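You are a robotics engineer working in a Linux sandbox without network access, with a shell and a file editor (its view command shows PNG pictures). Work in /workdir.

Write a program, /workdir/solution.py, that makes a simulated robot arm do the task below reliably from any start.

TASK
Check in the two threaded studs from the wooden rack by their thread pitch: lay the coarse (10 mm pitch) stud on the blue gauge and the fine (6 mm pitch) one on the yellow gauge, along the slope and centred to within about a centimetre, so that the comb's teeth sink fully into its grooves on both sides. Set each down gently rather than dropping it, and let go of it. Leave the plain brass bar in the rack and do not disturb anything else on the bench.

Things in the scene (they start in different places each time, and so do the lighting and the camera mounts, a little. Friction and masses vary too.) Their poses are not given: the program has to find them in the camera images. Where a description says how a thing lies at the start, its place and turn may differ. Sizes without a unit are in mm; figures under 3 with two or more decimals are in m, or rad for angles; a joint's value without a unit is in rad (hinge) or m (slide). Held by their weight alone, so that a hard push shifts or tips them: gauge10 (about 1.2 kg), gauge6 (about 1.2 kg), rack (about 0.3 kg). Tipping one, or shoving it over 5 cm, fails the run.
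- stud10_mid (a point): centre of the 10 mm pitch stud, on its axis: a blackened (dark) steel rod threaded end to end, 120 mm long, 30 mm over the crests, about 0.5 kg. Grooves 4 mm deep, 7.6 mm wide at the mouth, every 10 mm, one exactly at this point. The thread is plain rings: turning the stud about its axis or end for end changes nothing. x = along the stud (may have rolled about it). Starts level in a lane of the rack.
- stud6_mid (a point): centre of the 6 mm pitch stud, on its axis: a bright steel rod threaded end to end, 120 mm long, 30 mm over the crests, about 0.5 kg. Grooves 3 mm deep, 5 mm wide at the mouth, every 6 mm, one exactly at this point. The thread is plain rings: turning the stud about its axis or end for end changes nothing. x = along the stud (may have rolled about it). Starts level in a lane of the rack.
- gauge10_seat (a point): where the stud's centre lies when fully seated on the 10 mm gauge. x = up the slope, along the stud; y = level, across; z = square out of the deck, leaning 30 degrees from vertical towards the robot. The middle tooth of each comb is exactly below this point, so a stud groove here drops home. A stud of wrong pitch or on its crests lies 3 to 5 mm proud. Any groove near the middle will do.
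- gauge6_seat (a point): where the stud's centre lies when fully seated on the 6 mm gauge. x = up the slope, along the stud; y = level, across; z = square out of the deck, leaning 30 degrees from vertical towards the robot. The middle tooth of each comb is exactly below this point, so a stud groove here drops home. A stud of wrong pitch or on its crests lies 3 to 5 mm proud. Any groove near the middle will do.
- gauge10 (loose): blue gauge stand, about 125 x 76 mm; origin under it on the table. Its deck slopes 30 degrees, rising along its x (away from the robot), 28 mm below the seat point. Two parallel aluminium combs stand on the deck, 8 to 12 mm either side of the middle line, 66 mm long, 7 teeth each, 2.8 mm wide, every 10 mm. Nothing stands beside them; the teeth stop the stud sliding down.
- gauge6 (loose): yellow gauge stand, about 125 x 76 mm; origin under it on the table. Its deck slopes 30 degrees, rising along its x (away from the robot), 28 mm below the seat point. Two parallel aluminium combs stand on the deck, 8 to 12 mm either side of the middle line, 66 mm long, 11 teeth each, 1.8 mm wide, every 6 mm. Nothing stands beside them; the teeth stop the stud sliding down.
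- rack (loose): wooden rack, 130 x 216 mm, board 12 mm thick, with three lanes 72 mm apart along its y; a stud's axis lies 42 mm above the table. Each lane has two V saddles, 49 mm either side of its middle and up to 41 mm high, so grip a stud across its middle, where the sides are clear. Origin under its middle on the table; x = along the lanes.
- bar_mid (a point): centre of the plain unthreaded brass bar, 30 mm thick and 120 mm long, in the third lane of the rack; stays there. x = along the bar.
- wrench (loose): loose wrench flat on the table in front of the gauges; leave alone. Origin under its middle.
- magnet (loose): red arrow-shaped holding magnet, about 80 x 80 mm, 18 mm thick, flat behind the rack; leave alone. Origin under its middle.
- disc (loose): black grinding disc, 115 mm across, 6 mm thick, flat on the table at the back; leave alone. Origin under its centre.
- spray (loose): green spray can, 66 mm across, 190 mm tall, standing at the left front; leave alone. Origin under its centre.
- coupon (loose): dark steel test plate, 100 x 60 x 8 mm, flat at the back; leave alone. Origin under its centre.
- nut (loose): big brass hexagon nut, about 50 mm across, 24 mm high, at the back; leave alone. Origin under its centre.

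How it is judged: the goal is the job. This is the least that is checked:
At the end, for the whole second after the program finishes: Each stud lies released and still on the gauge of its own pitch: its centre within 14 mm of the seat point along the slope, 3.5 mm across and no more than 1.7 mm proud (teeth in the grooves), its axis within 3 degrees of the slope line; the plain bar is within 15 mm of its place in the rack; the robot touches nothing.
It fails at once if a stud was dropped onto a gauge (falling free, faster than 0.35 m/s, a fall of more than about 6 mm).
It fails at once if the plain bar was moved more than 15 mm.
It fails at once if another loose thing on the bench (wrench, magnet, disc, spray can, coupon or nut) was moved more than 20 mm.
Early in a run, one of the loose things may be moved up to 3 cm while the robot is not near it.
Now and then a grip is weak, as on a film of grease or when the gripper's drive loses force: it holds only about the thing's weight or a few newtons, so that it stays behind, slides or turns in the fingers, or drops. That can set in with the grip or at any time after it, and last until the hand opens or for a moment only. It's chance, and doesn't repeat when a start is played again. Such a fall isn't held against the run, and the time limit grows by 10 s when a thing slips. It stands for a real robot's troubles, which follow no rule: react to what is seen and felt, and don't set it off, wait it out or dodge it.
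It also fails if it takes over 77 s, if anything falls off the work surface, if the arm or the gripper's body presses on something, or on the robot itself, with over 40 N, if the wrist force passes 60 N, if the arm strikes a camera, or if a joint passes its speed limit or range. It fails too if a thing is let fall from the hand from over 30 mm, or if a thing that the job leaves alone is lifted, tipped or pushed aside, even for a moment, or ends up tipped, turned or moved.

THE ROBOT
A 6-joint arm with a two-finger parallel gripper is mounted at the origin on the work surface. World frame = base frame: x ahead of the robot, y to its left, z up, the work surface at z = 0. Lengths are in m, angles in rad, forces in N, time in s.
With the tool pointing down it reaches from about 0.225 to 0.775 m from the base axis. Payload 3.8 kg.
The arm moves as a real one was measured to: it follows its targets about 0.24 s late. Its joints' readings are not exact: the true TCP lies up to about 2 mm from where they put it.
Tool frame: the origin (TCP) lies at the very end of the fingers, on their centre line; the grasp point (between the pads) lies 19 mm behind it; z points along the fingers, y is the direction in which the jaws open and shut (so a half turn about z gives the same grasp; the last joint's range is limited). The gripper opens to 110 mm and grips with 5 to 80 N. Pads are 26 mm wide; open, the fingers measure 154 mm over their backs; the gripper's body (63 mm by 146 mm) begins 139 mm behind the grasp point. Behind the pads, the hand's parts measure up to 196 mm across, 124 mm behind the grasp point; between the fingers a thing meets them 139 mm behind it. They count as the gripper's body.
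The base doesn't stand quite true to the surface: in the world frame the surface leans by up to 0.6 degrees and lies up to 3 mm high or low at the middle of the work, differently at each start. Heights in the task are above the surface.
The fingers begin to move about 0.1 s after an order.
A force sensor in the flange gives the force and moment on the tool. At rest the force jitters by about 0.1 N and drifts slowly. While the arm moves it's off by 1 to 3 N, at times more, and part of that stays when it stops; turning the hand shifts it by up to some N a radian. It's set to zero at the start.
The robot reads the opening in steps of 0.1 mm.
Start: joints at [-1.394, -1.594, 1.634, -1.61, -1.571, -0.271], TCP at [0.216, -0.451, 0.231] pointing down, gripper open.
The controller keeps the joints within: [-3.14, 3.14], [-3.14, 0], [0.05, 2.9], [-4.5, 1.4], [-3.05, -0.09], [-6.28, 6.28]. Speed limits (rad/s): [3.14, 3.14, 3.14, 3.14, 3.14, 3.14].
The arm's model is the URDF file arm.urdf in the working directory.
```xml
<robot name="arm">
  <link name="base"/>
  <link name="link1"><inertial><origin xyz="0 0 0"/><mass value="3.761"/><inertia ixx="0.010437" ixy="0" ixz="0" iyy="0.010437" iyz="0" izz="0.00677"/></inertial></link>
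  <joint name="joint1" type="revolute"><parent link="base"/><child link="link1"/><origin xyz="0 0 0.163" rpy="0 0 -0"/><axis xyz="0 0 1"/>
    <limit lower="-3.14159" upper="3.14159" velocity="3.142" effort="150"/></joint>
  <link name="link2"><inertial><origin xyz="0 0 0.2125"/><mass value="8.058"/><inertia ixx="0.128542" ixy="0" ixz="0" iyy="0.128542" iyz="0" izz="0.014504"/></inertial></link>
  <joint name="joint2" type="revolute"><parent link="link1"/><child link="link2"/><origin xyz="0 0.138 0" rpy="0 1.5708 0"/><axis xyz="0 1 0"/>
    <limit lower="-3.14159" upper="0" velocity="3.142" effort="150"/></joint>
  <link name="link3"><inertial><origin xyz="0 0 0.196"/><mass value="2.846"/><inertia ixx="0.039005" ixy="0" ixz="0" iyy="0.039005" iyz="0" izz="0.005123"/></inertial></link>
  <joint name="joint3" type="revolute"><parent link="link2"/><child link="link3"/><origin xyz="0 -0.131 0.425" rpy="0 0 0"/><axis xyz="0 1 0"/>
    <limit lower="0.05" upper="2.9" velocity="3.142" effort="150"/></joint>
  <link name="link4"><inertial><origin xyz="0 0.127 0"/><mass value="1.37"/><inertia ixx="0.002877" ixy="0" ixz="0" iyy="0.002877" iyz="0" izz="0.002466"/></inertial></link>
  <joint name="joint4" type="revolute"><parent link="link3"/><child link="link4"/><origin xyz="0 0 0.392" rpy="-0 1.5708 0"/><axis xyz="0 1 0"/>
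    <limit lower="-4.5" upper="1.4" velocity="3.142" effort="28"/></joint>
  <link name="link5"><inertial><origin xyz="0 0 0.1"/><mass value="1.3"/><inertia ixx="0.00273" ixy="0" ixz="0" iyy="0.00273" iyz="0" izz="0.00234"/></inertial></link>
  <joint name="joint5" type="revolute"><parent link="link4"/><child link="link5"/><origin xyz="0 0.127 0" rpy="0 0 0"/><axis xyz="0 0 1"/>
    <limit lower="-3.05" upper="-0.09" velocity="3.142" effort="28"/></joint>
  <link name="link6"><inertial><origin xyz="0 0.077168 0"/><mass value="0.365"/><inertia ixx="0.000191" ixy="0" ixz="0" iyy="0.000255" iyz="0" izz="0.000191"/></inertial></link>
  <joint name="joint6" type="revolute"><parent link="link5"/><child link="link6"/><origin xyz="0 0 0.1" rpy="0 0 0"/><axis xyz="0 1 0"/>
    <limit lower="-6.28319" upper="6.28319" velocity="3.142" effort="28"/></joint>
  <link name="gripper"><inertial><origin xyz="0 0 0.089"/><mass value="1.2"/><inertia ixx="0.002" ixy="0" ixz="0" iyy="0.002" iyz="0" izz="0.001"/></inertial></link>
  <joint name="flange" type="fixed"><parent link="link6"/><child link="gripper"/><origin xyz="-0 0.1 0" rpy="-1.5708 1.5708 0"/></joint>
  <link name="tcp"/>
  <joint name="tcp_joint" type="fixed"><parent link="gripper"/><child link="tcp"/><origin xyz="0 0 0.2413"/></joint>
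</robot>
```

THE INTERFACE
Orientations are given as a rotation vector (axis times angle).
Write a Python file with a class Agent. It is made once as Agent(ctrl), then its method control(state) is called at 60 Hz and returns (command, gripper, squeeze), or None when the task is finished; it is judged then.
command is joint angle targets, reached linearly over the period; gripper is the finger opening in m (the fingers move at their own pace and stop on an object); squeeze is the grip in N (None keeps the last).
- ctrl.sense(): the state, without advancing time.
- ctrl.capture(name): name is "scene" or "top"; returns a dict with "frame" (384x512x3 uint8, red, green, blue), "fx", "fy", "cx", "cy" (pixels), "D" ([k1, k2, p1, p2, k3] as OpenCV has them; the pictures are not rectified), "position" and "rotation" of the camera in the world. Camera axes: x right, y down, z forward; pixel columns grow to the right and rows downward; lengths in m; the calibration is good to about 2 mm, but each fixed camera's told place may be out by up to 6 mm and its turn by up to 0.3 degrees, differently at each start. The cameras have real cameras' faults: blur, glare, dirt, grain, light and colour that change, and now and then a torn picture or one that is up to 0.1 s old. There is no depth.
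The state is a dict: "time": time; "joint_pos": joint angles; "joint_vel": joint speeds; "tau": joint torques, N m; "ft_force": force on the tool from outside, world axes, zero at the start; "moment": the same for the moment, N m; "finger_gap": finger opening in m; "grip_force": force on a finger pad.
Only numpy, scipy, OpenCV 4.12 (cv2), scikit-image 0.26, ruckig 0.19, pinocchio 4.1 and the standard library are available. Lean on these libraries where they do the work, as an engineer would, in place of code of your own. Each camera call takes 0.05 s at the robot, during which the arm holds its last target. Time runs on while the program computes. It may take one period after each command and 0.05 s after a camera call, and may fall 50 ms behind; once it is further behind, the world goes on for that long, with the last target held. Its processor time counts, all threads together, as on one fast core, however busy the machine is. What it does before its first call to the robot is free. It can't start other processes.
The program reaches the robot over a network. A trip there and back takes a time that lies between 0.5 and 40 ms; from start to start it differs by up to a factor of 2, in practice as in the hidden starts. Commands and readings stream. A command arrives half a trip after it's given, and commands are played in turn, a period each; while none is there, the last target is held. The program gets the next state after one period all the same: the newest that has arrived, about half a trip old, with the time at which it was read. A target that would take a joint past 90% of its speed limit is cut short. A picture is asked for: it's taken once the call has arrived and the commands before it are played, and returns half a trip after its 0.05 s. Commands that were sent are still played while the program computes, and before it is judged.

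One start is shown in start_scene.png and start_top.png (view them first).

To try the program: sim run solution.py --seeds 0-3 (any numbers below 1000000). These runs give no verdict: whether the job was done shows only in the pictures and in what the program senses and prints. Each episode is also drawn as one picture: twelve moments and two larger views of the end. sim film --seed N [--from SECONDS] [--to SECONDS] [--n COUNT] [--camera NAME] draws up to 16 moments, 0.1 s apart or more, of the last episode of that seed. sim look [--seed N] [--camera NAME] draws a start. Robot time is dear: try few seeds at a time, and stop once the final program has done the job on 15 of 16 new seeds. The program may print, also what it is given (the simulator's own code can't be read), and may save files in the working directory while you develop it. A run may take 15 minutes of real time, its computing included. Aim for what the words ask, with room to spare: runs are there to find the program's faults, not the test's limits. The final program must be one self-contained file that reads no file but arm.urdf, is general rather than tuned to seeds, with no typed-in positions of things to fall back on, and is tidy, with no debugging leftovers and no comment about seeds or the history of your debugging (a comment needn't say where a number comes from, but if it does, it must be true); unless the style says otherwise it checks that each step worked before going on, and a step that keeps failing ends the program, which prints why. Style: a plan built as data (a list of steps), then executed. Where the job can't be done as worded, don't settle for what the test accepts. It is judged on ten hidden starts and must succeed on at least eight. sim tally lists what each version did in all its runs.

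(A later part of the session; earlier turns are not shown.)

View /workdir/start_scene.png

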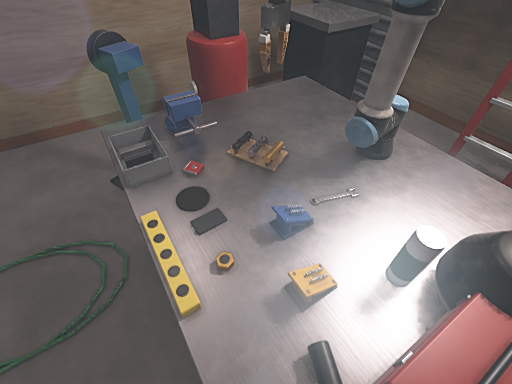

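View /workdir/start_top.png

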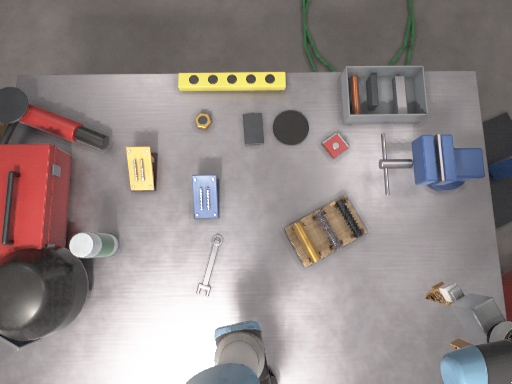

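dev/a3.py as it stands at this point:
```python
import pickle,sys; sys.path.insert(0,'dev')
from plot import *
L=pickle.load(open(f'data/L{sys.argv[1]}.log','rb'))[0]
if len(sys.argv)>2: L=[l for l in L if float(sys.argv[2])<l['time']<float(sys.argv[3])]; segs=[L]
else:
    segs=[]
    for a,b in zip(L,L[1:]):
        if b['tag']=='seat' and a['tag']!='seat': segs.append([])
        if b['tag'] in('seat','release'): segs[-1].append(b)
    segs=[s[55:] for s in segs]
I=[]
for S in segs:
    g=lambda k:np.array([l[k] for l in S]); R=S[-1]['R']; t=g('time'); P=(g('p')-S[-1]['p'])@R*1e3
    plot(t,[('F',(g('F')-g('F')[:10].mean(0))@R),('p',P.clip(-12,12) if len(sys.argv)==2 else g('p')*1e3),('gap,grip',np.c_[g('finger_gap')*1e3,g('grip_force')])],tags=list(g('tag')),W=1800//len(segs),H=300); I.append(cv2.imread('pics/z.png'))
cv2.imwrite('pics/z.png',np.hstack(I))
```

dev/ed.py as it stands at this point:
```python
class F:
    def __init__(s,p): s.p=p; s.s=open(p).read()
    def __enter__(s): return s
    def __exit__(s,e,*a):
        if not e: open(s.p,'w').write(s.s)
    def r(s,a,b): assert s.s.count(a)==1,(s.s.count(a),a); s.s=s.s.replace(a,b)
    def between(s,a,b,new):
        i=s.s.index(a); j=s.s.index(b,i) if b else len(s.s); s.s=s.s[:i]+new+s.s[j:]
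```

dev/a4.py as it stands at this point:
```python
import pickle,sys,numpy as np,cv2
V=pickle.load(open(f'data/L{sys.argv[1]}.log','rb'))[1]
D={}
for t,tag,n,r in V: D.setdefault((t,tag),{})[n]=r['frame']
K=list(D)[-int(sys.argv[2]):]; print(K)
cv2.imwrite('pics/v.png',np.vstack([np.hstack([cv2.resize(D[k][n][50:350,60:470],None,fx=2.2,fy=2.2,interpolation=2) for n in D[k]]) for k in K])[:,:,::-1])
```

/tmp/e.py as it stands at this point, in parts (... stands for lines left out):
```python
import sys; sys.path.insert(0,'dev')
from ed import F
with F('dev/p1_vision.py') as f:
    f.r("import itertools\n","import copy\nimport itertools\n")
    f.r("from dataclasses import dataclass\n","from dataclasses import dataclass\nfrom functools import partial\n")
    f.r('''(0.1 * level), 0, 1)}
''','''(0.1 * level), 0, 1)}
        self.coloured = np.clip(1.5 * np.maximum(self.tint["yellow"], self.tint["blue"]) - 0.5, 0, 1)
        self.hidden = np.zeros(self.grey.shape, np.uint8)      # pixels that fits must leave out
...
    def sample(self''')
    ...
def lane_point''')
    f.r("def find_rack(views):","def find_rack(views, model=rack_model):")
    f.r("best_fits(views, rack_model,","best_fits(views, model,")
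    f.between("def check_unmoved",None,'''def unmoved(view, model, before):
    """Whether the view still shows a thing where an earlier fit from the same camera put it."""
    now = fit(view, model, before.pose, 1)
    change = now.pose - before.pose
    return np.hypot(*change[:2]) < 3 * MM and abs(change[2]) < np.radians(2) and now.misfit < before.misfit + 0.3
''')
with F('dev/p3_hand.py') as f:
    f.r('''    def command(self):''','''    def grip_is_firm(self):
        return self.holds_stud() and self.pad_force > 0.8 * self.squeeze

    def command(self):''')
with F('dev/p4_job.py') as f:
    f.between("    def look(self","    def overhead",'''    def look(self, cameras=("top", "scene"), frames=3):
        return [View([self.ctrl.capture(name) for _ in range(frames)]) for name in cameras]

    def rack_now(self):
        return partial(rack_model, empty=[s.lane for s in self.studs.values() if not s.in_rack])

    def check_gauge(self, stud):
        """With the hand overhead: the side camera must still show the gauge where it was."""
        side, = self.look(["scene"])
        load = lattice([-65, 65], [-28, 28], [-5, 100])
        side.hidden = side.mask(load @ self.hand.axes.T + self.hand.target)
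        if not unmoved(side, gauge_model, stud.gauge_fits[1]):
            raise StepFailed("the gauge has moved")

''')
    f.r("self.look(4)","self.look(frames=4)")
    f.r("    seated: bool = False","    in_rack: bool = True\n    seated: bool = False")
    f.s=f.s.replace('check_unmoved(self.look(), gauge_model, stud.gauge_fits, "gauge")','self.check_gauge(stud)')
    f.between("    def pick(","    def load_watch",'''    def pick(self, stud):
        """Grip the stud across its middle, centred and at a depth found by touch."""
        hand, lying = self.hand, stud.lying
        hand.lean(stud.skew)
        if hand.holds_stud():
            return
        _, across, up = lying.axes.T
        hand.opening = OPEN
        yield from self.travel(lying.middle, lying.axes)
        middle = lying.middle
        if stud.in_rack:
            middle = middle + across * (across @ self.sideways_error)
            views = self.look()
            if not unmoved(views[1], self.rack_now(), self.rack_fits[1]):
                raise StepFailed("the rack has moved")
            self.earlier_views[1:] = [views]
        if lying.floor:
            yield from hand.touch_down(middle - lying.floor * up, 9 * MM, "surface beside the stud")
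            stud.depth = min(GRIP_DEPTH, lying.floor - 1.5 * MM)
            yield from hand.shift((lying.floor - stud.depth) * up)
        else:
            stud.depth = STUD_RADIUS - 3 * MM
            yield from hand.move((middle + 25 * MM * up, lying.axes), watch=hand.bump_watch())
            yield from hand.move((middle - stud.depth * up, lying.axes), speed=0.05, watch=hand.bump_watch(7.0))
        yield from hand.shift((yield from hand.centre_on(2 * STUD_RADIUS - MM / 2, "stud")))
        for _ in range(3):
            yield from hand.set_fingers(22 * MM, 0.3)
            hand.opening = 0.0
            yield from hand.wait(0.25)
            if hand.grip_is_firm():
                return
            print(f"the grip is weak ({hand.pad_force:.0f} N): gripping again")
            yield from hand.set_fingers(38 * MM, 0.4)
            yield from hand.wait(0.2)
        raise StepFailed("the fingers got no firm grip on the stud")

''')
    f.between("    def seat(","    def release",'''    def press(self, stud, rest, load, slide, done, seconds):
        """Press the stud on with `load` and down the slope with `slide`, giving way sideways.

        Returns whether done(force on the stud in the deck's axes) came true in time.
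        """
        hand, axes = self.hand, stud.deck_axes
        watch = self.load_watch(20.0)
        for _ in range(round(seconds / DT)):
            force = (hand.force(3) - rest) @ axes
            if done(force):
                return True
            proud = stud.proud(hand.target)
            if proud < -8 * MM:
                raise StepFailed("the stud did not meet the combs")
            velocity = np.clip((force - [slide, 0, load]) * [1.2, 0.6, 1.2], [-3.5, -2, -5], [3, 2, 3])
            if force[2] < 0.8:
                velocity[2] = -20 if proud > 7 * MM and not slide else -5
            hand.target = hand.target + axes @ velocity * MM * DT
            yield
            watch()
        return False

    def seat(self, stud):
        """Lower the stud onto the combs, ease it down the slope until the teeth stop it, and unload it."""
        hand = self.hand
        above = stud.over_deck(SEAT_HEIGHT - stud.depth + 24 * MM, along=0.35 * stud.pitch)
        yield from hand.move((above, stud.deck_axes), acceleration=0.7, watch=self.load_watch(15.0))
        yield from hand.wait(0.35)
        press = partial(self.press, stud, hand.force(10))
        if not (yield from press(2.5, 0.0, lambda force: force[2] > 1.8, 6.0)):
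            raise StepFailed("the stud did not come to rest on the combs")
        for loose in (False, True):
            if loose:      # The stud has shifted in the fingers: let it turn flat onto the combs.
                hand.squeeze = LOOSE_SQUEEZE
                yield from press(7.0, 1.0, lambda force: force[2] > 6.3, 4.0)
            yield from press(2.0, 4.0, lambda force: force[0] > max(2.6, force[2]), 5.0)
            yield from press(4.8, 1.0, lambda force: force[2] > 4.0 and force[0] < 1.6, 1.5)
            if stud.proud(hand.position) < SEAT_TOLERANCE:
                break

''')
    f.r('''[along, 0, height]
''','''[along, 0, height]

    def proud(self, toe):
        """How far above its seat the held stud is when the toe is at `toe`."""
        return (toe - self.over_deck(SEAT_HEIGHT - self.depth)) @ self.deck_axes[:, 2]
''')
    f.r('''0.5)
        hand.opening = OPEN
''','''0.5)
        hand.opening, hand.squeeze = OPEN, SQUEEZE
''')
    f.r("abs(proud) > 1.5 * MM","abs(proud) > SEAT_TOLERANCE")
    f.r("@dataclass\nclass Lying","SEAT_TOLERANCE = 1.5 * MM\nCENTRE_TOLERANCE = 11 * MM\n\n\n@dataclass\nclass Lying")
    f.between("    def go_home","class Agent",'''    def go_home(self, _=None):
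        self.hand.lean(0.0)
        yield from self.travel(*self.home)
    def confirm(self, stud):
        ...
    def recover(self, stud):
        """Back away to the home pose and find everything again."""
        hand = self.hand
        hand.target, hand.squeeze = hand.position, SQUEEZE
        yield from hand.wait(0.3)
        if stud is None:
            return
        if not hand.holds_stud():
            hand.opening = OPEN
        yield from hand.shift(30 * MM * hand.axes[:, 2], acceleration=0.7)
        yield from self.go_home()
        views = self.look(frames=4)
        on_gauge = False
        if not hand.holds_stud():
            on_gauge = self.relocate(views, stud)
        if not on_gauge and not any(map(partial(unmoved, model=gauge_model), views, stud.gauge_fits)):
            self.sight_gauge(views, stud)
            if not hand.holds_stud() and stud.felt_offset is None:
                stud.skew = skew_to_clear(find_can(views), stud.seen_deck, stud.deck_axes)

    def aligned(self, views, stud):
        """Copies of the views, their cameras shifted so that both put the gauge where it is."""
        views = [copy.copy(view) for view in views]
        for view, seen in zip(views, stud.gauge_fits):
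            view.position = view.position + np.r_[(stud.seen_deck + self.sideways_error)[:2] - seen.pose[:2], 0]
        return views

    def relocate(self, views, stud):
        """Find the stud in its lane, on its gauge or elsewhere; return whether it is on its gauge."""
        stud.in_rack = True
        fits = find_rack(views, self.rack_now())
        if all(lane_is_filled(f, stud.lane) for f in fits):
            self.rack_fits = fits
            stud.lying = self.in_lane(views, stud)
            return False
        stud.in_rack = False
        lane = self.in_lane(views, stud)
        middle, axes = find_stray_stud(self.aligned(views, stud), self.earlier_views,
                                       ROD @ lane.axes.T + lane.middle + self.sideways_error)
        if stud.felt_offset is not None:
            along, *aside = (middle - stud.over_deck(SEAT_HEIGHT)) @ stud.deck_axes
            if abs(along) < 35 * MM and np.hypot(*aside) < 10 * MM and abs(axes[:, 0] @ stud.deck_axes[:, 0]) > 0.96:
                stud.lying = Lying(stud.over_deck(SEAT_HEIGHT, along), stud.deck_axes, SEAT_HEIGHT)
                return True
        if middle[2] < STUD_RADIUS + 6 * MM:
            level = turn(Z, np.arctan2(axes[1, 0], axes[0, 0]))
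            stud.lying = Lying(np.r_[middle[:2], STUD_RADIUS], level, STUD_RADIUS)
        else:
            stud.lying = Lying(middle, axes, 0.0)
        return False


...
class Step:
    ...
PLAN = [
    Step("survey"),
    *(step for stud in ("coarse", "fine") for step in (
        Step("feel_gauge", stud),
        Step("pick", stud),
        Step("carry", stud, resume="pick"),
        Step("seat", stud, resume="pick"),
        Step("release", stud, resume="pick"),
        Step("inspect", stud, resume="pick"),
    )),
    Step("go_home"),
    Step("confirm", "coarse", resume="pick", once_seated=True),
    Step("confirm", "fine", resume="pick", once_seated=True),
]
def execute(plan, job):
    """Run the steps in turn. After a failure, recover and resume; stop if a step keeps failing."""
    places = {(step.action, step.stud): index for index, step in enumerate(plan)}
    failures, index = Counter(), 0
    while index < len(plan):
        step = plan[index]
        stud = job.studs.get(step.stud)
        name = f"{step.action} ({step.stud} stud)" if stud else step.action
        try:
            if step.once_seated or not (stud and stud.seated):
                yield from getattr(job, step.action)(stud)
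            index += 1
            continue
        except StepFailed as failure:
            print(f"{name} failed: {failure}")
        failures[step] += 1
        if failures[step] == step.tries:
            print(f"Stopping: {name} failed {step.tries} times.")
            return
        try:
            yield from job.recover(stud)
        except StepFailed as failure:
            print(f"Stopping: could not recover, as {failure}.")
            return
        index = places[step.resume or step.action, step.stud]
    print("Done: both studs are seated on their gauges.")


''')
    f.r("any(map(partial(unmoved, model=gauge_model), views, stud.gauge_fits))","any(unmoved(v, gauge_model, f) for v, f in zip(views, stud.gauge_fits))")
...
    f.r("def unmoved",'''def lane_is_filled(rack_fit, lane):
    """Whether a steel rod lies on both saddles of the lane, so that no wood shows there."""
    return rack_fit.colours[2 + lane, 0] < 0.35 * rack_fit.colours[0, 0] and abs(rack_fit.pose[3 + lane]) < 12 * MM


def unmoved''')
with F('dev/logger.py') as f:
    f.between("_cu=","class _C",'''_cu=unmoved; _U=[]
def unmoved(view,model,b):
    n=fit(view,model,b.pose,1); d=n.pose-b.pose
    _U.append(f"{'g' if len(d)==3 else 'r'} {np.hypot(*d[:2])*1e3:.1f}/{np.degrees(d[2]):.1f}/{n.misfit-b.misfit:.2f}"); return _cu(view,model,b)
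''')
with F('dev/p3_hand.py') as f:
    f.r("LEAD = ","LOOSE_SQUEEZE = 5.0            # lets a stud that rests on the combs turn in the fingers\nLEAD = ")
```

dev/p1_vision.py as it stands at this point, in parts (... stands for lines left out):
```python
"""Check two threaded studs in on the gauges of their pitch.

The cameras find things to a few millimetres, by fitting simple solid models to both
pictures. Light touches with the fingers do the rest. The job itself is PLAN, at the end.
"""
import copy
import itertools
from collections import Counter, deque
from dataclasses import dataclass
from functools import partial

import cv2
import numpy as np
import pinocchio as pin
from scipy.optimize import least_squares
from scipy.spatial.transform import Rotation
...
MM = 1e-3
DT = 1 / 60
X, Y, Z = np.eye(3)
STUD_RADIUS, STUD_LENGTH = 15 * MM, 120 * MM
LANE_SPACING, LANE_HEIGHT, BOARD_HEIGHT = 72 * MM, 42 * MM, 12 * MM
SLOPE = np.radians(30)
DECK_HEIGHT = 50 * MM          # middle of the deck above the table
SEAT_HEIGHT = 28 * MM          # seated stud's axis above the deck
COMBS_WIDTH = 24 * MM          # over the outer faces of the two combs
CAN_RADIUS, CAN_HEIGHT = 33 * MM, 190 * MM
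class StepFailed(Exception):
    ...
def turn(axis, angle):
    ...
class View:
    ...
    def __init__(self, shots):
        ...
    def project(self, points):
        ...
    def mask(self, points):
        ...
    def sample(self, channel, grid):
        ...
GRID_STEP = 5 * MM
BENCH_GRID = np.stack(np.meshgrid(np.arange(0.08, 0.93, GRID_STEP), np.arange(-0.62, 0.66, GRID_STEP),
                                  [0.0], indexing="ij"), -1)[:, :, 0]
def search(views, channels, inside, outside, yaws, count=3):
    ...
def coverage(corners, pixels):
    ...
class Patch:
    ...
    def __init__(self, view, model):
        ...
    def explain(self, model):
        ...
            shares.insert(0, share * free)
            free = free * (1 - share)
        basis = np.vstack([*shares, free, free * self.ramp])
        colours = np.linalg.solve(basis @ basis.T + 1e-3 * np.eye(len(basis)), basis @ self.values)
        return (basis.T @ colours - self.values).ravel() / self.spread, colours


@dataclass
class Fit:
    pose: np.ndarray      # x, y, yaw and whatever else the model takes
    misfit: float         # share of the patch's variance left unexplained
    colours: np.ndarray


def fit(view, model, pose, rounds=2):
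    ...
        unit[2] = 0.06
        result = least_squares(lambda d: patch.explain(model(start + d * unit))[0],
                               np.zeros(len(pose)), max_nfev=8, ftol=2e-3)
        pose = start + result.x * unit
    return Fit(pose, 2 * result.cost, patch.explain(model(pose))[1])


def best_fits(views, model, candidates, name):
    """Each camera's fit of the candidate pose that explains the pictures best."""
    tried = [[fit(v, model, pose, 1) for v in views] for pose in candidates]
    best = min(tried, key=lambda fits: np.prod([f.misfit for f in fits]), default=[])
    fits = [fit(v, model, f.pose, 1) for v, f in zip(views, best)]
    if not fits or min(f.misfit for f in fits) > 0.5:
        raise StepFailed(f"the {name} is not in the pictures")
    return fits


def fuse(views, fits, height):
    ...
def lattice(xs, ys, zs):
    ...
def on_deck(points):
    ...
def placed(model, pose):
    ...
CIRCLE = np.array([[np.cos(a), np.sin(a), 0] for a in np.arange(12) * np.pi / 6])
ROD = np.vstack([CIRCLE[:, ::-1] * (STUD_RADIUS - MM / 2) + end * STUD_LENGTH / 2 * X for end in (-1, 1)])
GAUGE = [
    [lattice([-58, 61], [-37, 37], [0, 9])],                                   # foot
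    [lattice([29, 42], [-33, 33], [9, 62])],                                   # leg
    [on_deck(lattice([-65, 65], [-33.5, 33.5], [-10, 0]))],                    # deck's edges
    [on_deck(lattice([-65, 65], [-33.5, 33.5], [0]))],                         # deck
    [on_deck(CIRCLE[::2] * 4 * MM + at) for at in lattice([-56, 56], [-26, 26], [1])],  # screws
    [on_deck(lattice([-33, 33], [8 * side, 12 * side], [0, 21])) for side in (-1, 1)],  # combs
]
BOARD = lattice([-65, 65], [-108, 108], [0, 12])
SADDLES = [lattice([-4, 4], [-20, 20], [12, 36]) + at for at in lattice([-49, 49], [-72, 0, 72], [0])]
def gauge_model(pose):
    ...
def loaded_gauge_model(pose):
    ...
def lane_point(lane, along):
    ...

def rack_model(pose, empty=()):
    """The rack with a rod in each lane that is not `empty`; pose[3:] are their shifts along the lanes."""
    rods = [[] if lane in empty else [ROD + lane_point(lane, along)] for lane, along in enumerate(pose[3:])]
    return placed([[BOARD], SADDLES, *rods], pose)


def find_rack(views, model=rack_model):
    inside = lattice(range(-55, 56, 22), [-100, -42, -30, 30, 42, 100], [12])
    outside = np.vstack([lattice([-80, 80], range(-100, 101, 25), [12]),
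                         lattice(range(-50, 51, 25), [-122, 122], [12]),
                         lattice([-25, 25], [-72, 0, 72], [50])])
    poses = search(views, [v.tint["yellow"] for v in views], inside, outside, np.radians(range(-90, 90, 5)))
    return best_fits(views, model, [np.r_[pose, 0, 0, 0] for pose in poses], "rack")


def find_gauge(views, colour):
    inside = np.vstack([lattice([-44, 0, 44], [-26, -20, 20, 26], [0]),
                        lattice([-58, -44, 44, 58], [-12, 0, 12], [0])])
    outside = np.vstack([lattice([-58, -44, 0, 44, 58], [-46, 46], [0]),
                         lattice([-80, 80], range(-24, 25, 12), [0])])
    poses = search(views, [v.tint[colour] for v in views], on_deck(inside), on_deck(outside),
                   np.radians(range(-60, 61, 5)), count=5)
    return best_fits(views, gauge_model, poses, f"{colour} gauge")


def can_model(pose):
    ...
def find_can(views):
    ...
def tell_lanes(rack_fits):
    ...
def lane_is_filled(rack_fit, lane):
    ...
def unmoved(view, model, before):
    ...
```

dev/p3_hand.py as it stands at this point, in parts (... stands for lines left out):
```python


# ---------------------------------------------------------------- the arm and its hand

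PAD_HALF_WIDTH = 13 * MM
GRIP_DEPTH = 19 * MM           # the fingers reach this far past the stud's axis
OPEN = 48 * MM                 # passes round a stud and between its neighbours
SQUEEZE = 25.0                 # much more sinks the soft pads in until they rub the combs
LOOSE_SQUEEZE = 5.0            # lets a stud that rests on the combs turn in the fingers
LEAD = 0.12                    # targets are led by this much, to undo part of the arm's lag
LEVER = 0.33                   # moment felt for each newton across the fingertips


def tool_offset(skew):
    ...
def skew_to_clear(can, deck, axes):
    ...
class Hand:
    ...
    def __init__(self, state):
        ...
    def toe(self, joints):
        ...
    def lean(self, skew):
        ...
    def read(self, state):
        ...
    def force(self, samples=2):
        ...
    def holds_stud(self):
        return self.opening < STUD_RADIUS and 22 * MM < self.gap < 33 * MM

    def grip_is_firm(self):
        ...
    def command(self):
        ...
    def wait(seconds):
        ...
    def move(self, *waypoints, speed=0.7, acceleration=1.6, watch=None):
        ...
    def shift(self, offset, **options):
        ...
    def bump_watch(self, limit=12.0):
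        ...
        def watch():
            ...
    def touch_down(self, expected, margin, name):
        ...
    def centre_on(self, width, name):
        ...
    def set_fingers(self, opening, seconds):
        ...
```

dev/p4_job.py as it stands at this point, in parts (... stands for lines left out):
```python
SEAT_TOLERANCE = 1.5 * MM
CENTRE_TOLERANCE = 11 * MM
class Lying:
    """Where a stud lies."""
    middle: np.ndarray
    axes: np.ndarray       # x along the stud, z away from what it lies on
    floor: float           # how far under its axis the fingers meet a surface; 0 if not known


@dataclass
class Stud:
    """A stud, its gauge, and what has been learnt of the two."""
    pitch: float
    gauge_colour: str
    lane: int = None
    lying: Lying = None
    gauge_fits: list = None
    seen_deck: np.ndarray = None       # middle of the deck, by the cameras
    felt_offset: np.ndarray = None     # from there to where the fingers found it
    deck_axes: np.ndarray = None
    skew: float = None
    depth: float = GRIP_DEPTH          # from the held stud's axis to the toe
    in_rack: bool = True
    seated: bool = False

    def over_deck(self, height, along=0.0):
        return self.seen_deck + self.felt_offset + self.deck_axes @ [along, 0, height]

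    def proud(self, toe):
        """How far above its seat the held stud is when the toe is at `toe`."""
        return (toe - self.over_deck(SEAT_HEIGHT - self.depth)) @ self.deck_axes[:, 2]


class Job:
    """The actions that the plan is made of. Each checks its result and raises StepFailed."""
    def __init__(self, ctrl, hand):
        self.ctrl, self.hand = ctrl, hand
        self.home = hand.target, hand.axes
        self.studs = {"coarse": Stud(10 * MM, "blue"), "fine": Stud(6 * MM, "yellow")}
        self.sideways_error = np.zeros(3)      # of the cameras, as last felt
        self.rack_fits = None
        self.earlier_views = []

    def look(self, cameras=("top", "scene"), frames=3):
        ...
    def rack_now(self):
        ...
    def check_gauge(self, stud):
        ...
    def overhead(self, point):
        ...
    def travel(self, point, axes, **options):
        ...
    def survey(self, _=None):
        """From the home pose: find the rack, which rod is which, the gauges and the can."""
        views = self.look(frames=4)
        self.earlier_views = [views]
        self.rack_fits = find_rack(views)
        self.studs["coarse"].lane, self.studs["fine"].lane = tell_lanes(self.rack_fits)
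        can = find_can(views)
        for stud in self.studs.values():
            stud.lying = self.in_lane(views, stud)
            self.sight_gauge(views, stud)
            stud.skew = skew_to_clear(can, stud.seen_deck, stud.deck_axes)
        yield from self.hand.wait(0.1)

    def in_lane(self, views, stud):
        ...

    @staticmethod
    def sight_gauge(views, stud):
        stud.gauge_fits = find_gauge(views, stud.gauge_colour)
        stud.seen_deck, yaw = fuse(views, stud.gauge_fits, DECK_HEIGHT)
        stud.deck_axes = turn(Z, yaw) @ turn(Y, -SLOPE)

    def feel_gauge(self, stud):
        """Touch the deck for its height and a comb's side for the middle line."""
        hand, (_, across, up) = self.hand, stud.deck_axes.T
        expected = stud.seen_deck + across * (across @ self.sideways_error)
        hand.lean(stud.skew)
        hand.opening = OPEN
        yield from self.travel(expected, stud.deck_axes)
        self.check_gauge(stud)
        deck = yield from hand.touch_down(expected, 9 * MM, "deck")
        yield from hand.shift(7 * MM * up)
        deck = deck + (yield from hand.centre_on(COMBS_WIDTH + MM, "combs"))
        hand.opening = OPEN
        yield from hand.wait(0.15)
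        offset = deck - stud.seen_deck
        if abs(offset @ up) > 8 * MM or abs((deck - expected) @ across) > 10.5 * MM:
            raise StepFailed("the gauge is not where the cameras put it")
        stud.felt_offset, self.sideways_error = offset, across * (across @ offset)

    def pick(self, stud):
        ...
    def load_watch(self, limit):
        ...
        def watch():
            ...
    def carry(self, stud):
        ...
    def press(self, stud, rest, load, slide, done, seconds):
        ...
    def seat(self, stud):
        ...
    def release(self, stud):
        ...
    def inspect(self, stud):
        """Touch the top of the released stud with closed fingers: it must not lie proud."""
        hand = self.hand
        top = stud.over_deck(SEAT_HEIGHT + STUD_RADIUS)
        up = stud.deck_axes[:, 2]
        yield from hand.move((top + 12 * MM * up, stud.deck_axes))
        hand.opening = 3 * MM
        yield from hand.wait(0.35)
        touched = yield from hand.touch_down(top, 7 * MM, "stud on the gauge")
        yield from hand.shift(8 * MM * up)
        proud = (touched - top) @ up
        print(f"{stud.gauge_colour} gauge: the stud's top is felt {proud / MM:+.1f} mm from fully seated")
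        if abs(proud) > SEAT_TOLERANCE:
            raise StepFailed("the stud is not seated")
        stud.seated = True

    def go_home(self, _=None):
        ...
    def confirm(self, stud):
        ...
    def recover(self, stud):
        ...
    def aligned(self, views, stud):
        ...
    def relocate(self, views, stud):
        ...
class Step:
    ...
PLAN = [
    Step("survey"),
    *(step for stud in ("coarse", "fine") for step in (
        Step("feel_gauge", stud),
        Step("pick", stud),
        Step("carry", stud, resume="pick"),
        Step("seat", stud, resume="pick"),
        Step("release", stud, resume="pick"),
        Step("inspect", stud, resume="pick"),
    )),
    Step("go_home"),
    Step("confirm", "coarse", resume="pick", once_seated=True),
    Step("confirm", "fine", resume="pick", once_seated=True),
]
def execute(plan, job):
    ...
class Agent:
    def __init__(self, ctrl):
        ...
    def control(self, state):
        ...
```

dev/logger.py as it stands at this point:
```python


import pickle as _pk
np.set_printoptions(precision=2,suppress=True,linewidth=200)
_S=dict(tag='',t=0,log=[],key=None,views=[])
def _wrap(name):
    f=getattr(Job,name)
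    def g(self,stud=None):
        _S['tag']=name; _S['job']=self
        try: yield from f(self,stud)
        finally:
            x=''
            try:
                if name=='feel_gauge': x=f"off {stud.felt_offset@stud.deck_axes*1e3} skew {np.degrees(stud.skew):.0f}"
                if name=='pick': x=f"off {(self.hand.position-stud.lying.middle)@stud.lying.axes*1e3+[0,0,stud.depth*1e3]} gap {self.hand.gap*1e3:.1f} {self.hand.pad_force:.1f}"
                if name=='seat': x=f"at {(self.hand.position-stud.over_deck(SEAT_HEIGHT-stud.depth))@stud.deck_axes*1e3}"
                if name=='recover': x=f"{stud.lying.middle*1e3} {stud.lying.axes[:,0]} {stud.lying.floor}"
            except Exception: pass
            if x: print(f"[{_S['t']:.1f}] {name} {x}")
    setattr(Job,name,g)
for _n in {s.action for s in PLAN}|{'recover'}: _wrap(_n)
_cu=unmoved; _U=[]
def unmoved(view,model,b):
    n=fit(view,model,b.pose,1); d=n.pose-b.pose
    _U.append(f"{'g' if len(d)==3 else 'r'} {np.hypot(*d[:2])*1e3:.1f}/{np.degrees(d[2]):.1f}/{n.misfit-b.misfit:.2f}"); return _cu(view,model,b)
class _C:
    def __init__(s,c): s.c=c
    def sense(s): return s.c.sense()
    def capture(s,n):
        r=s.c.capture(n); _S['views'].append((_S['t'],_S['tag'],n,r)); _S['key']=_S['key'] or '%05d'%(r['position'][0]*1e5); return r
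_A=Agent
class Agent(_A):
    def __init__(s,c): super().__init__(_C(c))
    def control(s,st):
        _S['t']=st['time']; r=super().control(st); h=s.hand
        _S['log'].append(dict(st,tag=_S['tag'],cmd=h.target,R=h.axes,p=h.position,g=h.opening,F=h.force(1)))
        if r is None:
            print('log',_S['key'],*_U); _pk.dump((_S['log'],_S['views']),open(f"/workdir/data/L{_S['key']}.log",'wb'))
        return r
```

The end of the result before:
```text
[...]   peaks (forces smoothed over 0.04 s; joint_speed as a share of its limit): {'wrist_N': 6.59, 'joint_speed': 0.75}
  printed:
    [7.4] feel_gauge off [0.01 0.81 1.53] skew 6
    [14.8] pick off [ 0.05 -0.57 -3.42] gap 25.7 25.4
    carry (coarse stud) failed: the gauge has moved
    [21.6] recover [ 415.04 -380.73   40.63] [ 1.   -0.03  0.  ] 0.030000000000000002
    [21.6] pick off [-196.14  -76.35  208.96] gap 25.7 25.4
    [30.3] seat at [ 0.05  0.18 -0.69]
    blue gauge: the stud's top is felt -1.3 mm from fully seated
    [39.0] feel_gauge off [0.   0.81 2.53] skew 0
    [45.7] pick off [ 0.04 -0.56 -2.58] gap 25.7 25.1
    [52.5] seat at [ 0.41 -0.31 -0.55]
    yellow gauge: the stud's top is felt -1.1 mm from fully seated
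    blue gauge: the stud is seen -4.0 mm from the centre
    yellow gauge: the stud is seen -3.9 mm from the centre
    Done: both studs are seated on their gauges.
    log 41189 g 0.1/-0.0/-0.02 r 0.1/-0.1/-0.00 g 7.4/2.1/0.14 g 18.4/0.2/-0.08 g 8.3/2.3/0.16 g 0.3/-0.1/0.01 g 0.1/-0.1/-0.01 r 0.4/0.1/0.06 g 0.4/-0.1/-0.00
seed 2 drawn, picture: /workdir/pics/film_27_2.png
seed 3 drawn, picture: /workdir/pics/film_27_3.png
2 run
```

```bash
cd /workdir; python3 dev/a3.py 41189; cp pics/z.png pics/z2.png; python3 dev/a3.py 39255; python3 - <<'E'
import pickle,numpy as np,cv2
R=[]
for k,c in((39255,dict(top=(210,190),scene=(300,230))),(41189,dict(top=(140,190),scene=(350,290)))):
    D={}
    for t,tag,n,r in pickle.load(open(f'data/L{k}.log','rb'))[1]: D.setdefault(n,{})[(round(t,1),tag)]=r
    for n in D:
        u,v=c[n]; T=[cv2.putText(cv2.resize(r['frame'][v-50:v+50,u-50:u+50],(200,200),interpolation=2),str(kk),(0,12),0,.4,(0,255,0)) for kk,r in D[n].items()]
        R.append(np.hstack((T+[T[0]*0]*10)[:10]))
cv2.imwrite('pics/v.png',np.vstack(R)[:,:,::-1])
E
```

View /workdir/pics/z.png

View /workdir/pics/z2.png

View /workdir/pics/v.png

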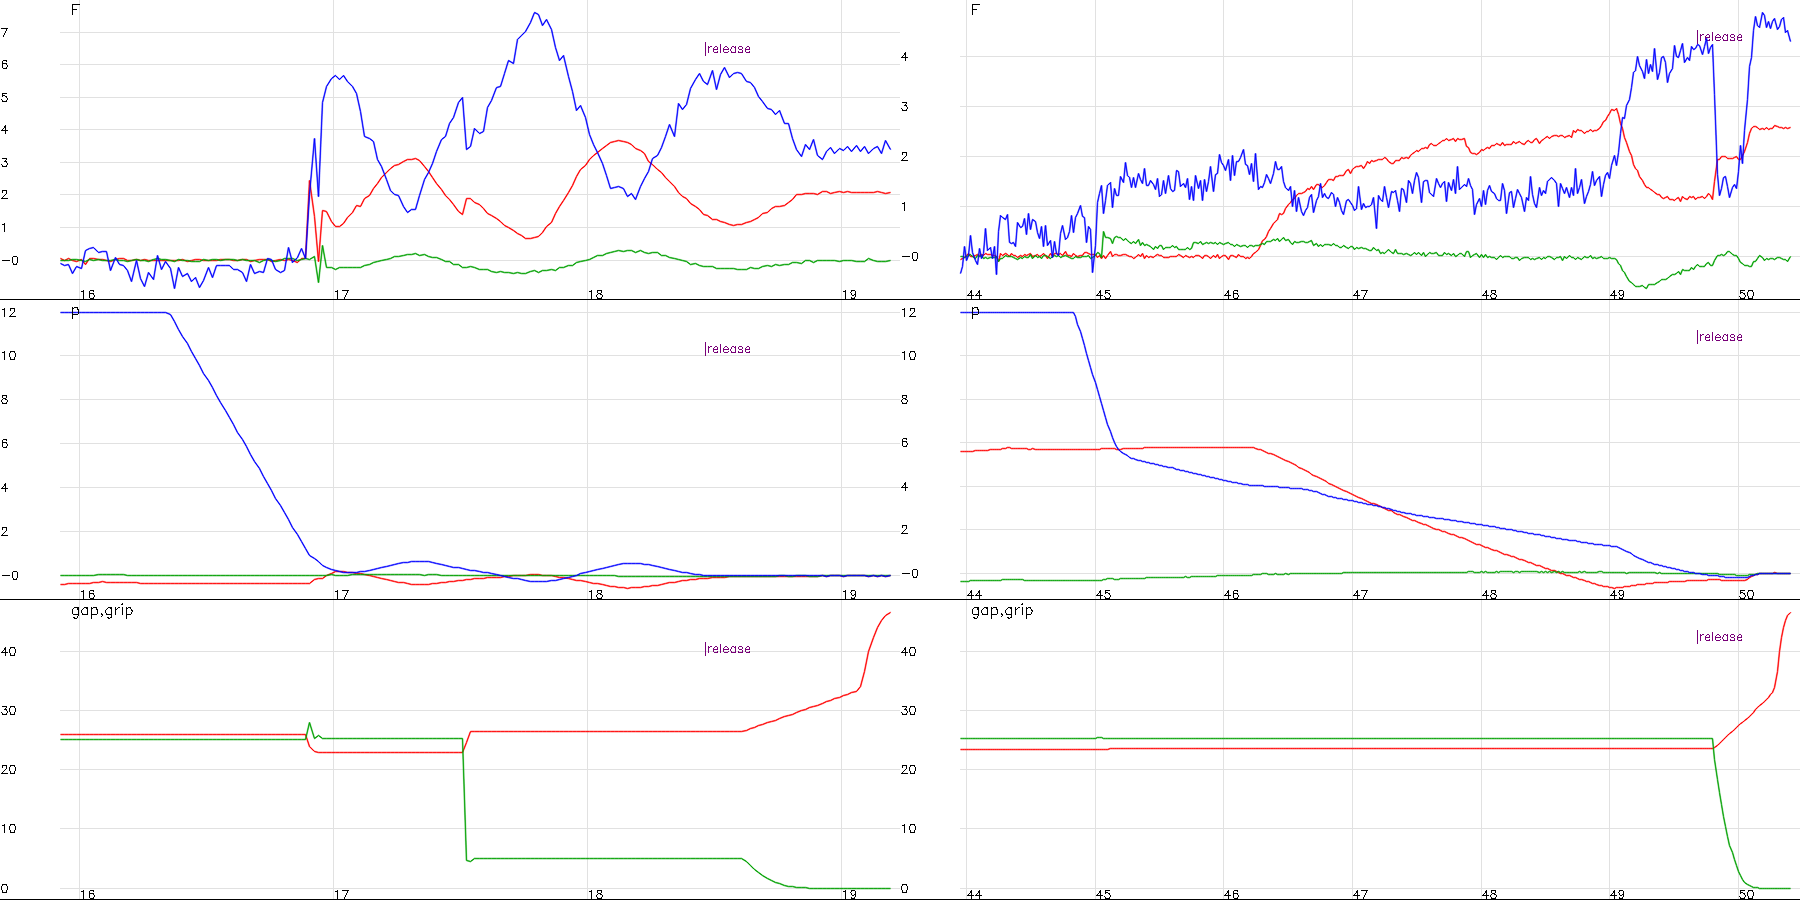

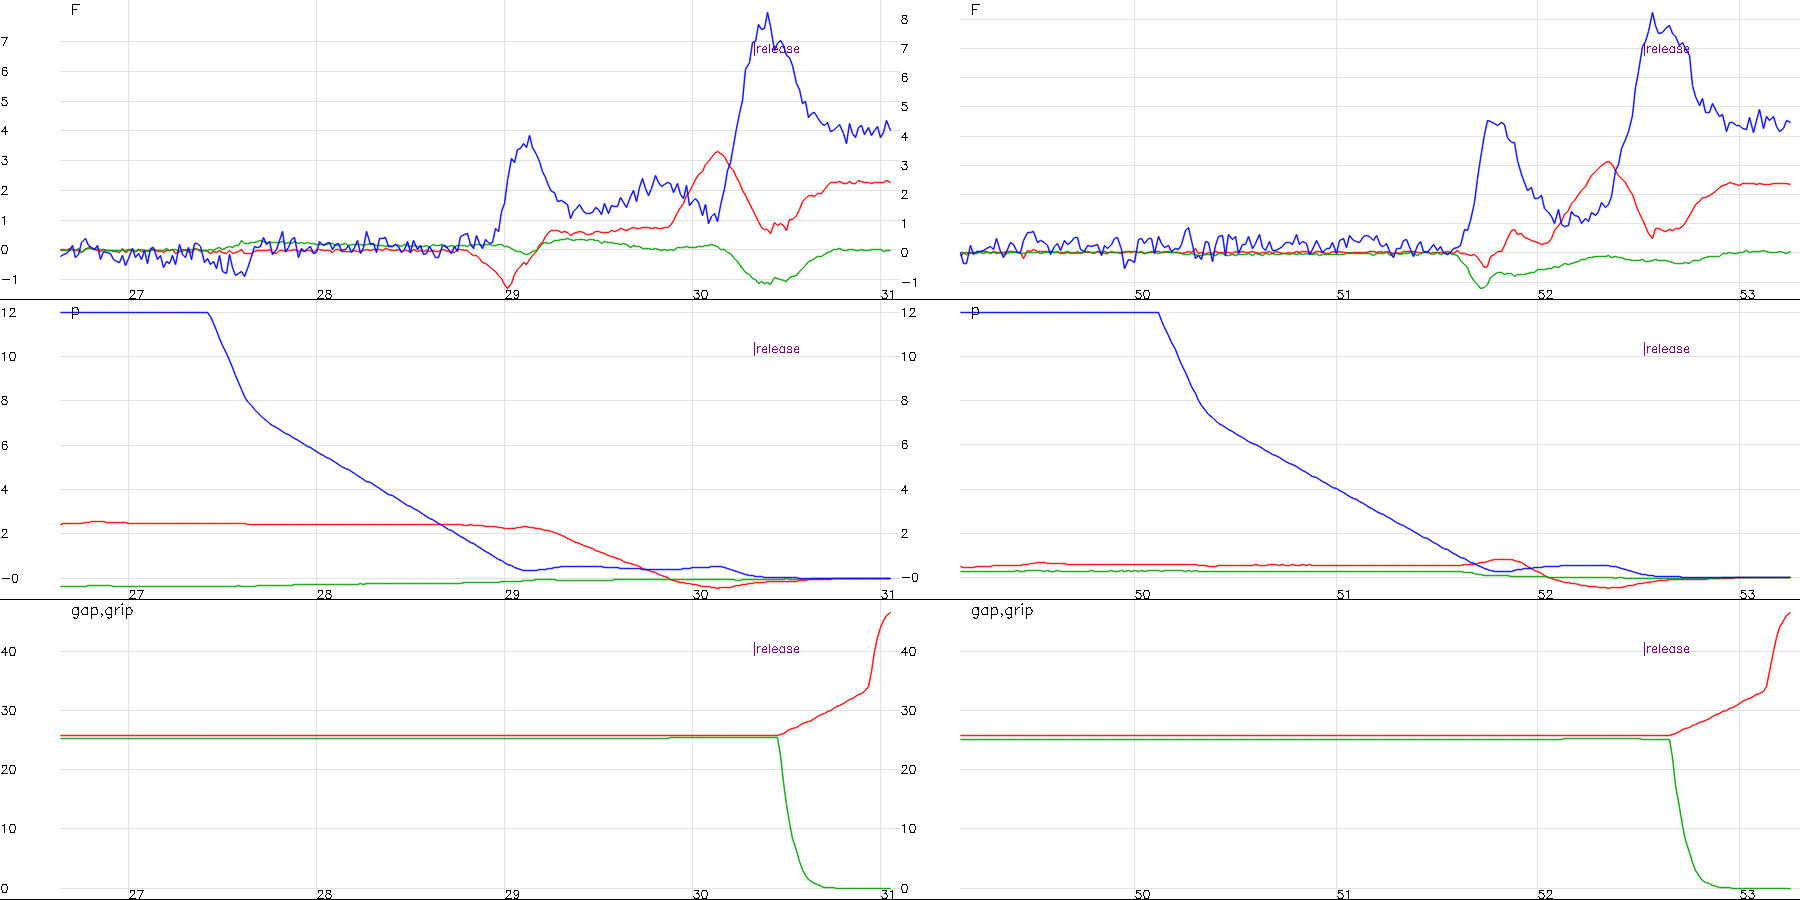

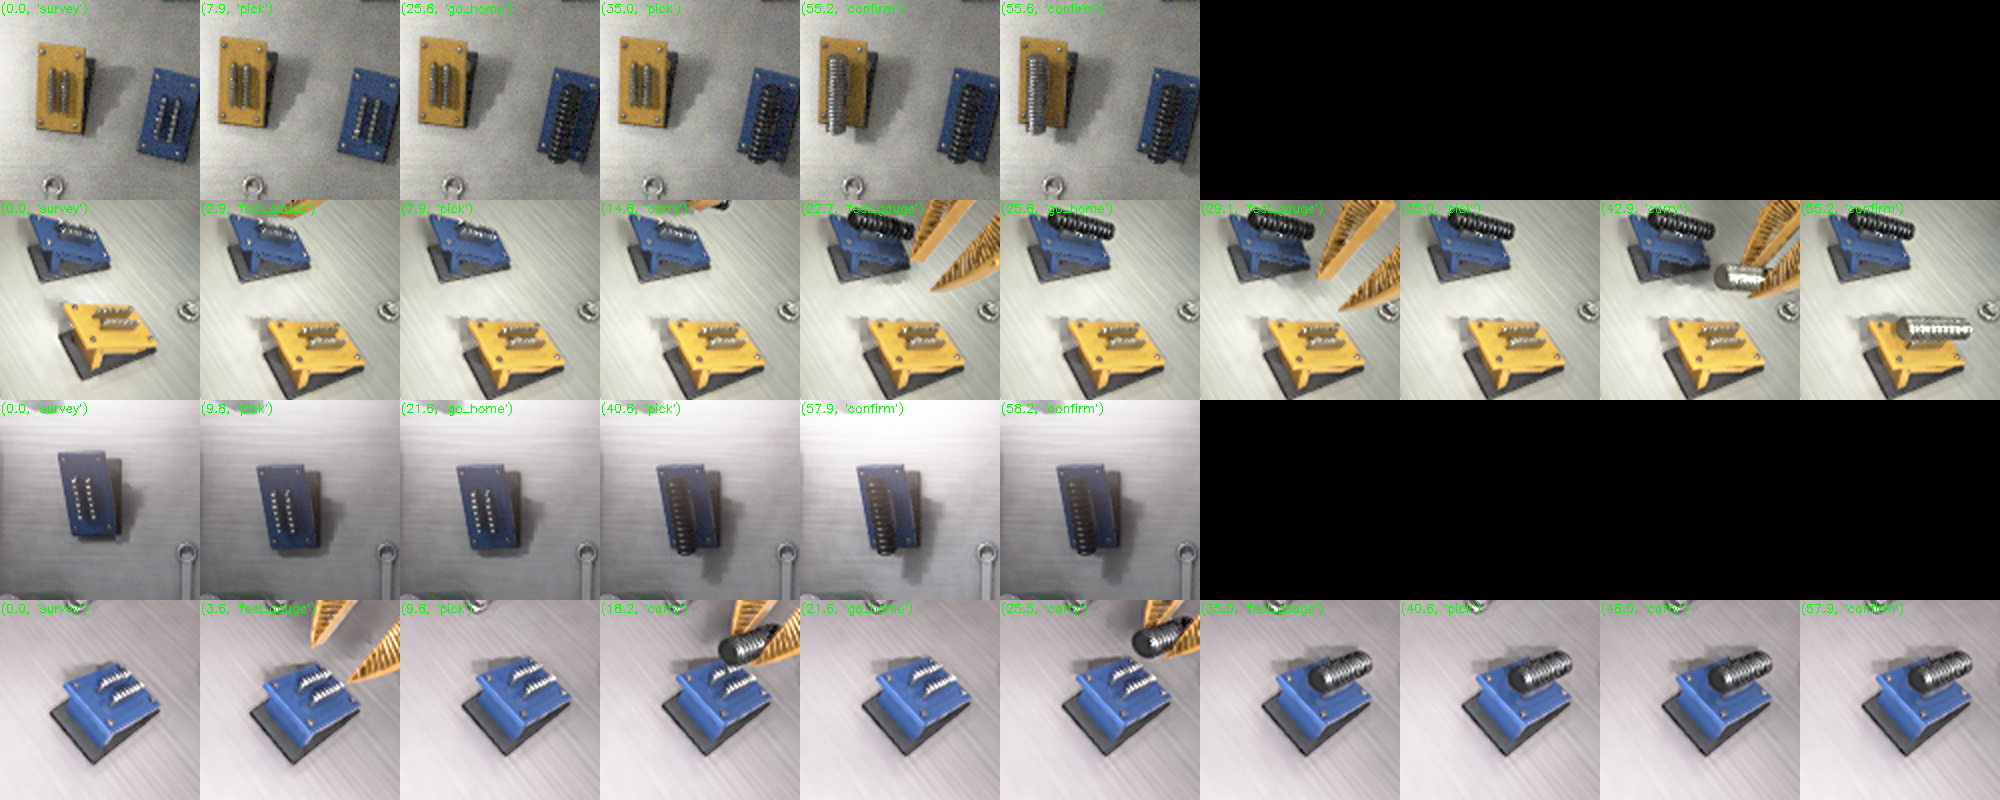

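```bash
cd /workdir; cat > /tmp/e.py <<'E'
import sys; sys.path.insert(0,'dev')
from ed import F
with F('dev/p1_vision.py') as f:
    f.r("def find_rack(views, model=rack_model):","def find_rack(views, model):")
    f.r("def find_gauge(views, colour):","def find_gauge(colour, views, model):")
    f.r("best_fits(views, gauge_model,","best_fits(views, model,")
    f.s+='''

class Fixture:
    """The rack or a gauge, and where the cameras last saw its point at `height`."""

    def __init__(self, find, model, height):
        self.find, self.model, self.height = find, model, height
        self.fits = self.middle = self.yaw = None

    def adopt(self, views, fits):
        self.fits = fits
        self.middle, self.yaw = fuse(views, fits, self.height)

    def sight(self, views):
        self.adopt(views, self.find(views, self.model))

    def in_place(self, views):
        return any(unmoved(view, self.model, before) for view, before in zip(views, self.fits))

    def follow(self, views):
        """Take up a new place, if both cameras see it clearly in spite of the arm, and agree."""
        with contextlib.suppress(StepFailed):
            if not self.in_place(views):
                fits = self.find(views, self.model)
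                top, side = (new.pose[:2] - old.pose[:2] for new, old in zip(fits, self.fits))
                clear = all(new.misfit < old.misfit + 0.08 for new, old in zip(fits, self.fits))
                if clear and np.linalg.norm(top - side) < 2 * MM:
                    self.adopt(views, fits)
'''
    f.r("import copy\n","import contextlib\nimport copy\n")
with F('dev/p3_hand.py') as f:
    f.r("SQUEEZE = 25.0 ","SQUEEZE = 18.0 ")
    f.r("22 * MM < self.gap","20 * MM < self.gap")
with F('dev/p4_job.py') as f:
    f.between("@dataclass\nclass Stud:","    def proud",'''class Stud:
    """A stud, its gauge, and what has been learnt of the two."""

    def __init__(self, gauge_colour):
        self.gauge_colour = gauge_colour
        self.gauge = Fixture(partial(find_gauge, gauge_colour), gauge_model, DECK_HEIGHT)
        self.felt_offset = None        # from the middle of the deck as seen to the same as felt
        self.lane = self.lying = self.skew = None
        self.depth = GRIP_DEPTH        # from the held stud's axis to the toe
        self.in_rack, self.seated = True, False

    @property
    def deck_axes(self):
        return rod_axes(self.gauge.yaw, SLOPE)

    def over_deck(self, height, along=0.0):
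        return self.gauge.middle + self.felt_offset + self.deck_axes @ [along, 0, height]

''')
    f.r('Stud(10 * MM, "blue"), "fine": Stud(6 * MM, "yellow")','Stud("blue"), "fine": Stud("yellow")')
    f.r("self.rack_fits = None","self.rack = Fixture(find_rack, self.rack_model, LANE_HEIGHT)")
    f.between("    def rack_now","    def overhead",'''    def rack_model(self, pose):
        return rack_model(pose, empty=[s.lane for s in self.studs.values() if not s.in_rack])

    def check_below(self, fixture, side):
        """With the hand over the fixture: the side view must still show it where it was."""
        side = copy.copy(side)
        side.hidden = side.mask(lattice([-65, 65], [-28, 28], [-5, 100]) @ self.hand.axes.T + self.hand.target)
        if not unmoved(side, fixture.model, fixture.fits[1]):
            raise StepFailed(f"the {'rack' if fixture is self.rack else 'gauge'} has been moved")

''')
    f.between("        self.rack_fits = find_rack(views)","    def feel_gauge",'''        self.rack.sight(views)
        self.studs["coarse"].lane, self.studs["fine"].lane = tell_lanes(self.rack.fits)
        self.can = find_can(views)
        for stud in self.studs.values():
            stud.gauge.sight(views)
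        yield from self.hand.wait(0.1)

    def in_lane(self, stud):
        axes = turn(Z, self.rack.yaw)
        along = np.mean([f.pose[3 + stud.lane] for f in self.rack.fits])
        middle = self.rack.middle - LANE_HEIGHT * Z + axes @ lane_point(stud.lane, along)
        return Lying(middle + axes[:, 1] * (axes[:, 1] @ self.sideways_error), axes, LANE_HEIGHT - BOARD_HEIGHT)

''')
    f.r("        self.earlier_views = []\n","        self.can = None\n        self.earlier_views = []\n")
    f.r('''        hand.lean(stud.skew)
        hand.opening = OPEN
        yield from self.travel(expected, stud.deck_axes)
        self.check_gauge(stud)
''','''        stud.skew = skew_to_clear(self.can, expected, stud.deck_axes)
        hand.lean(stud.skew)
        hand.opening = OPEN
        yield from self.travel(expected, stud.deck_axes)
        views = self.look()
        self.check_below(stud.gauge, views[1])
        self.rack.follow(views)
''')
    f.r("self.check_gauge(stud)",'self.check_below(stud.gauge, *self.look(["scene"]))')
    f.r("hand, lying = self.hand, stud.lying","hand, lying = self.hand, self.in_lane(stud) if stud.in_rack else stud.lying")
    f.between("        _, across, up = lying","        if lying.floor:",'''        middle, up = lying.middle, lying.axes[:, 2]
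        hand.opening = OPEN
        yield from self.travel(middle, lying.axes)
        if stud.in_rack:
            views = self.look()
            self.check_below(self.rack, views[1])
            self.earlier_views[1:] = [views]
            for other in self.studs.values():
                if not other.seated:
                    other.gauge.follow(views)
''')
    f.r("along=0.35 * stud.pitch","along=HEAD_START")
    f.r("CENTRE_TOLERANCE = 11 * MM\n","""CENTRE_TOLERANCE = 11 * MM
HEAD_START = 4.5 * MM          # a stud is set down this far up the slope, then eased down it
SEATED_TOP = 42 * MM           # how far above the deck the fingertips feel a seated stud's top
""")
    f.r("stud.over_deck(SEAT_HEIGHT + STUD_RADIUS)","stud.over_deck(SEATED_TOP)")
    f.between("        on_gauge = False","    def aligned",'''        on_gauge = not hand.holds_stud() and self.relocate(views, stud)
        if not on_gauge and not stud.gauge.in_place(views):
            stud.gauge.sight(views)

''')
    f.between("        fits = find_rack(views, self","        if stud.felt_offset is not None",'''        fits = find_rack(views, self.rack_model)
        if all(lane_is_filled(f, stud.lane) for f in fits):
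            self.rack.adopt(views, fits)
            return False
        stud.in_rack = False
        lane = self.in_lane(stud)
        middle, axes = find_stray_stud(self.aligned(views, stud), self.earlier_views,
                                       ROD @ lane.axes.T + lane.middle)
''')
    f.s=f.s.replace("stud.seen_deck","stud.gauge.middle").replace("stud.gauge_fits","stud.gauge.fits")
with F('dev/logger.py') as f:
    f.r("            try:\n","            try:\n                ly=self.in_lane(stud) if stud.in_rack else stud.lying\n")
    f.s=f.s.replace("stud.lying.","ly.")
E
python3 /tmp/e.py; grep -n "in_rack" dev/p4_job.py
```

```text
28:        self.in_rack, self.seated = True, False
58:        return rack_model(pose, empty=[s.lane for s in self.studs.values() if not s.in_rack])
121:        hand, lying = self.hand, self.in_lane(stud) if stud.in_rack else stud.lying
128:        if stud.in_rack:
275:        stud.in_rack = True
280:        stud.in_rack = False
```

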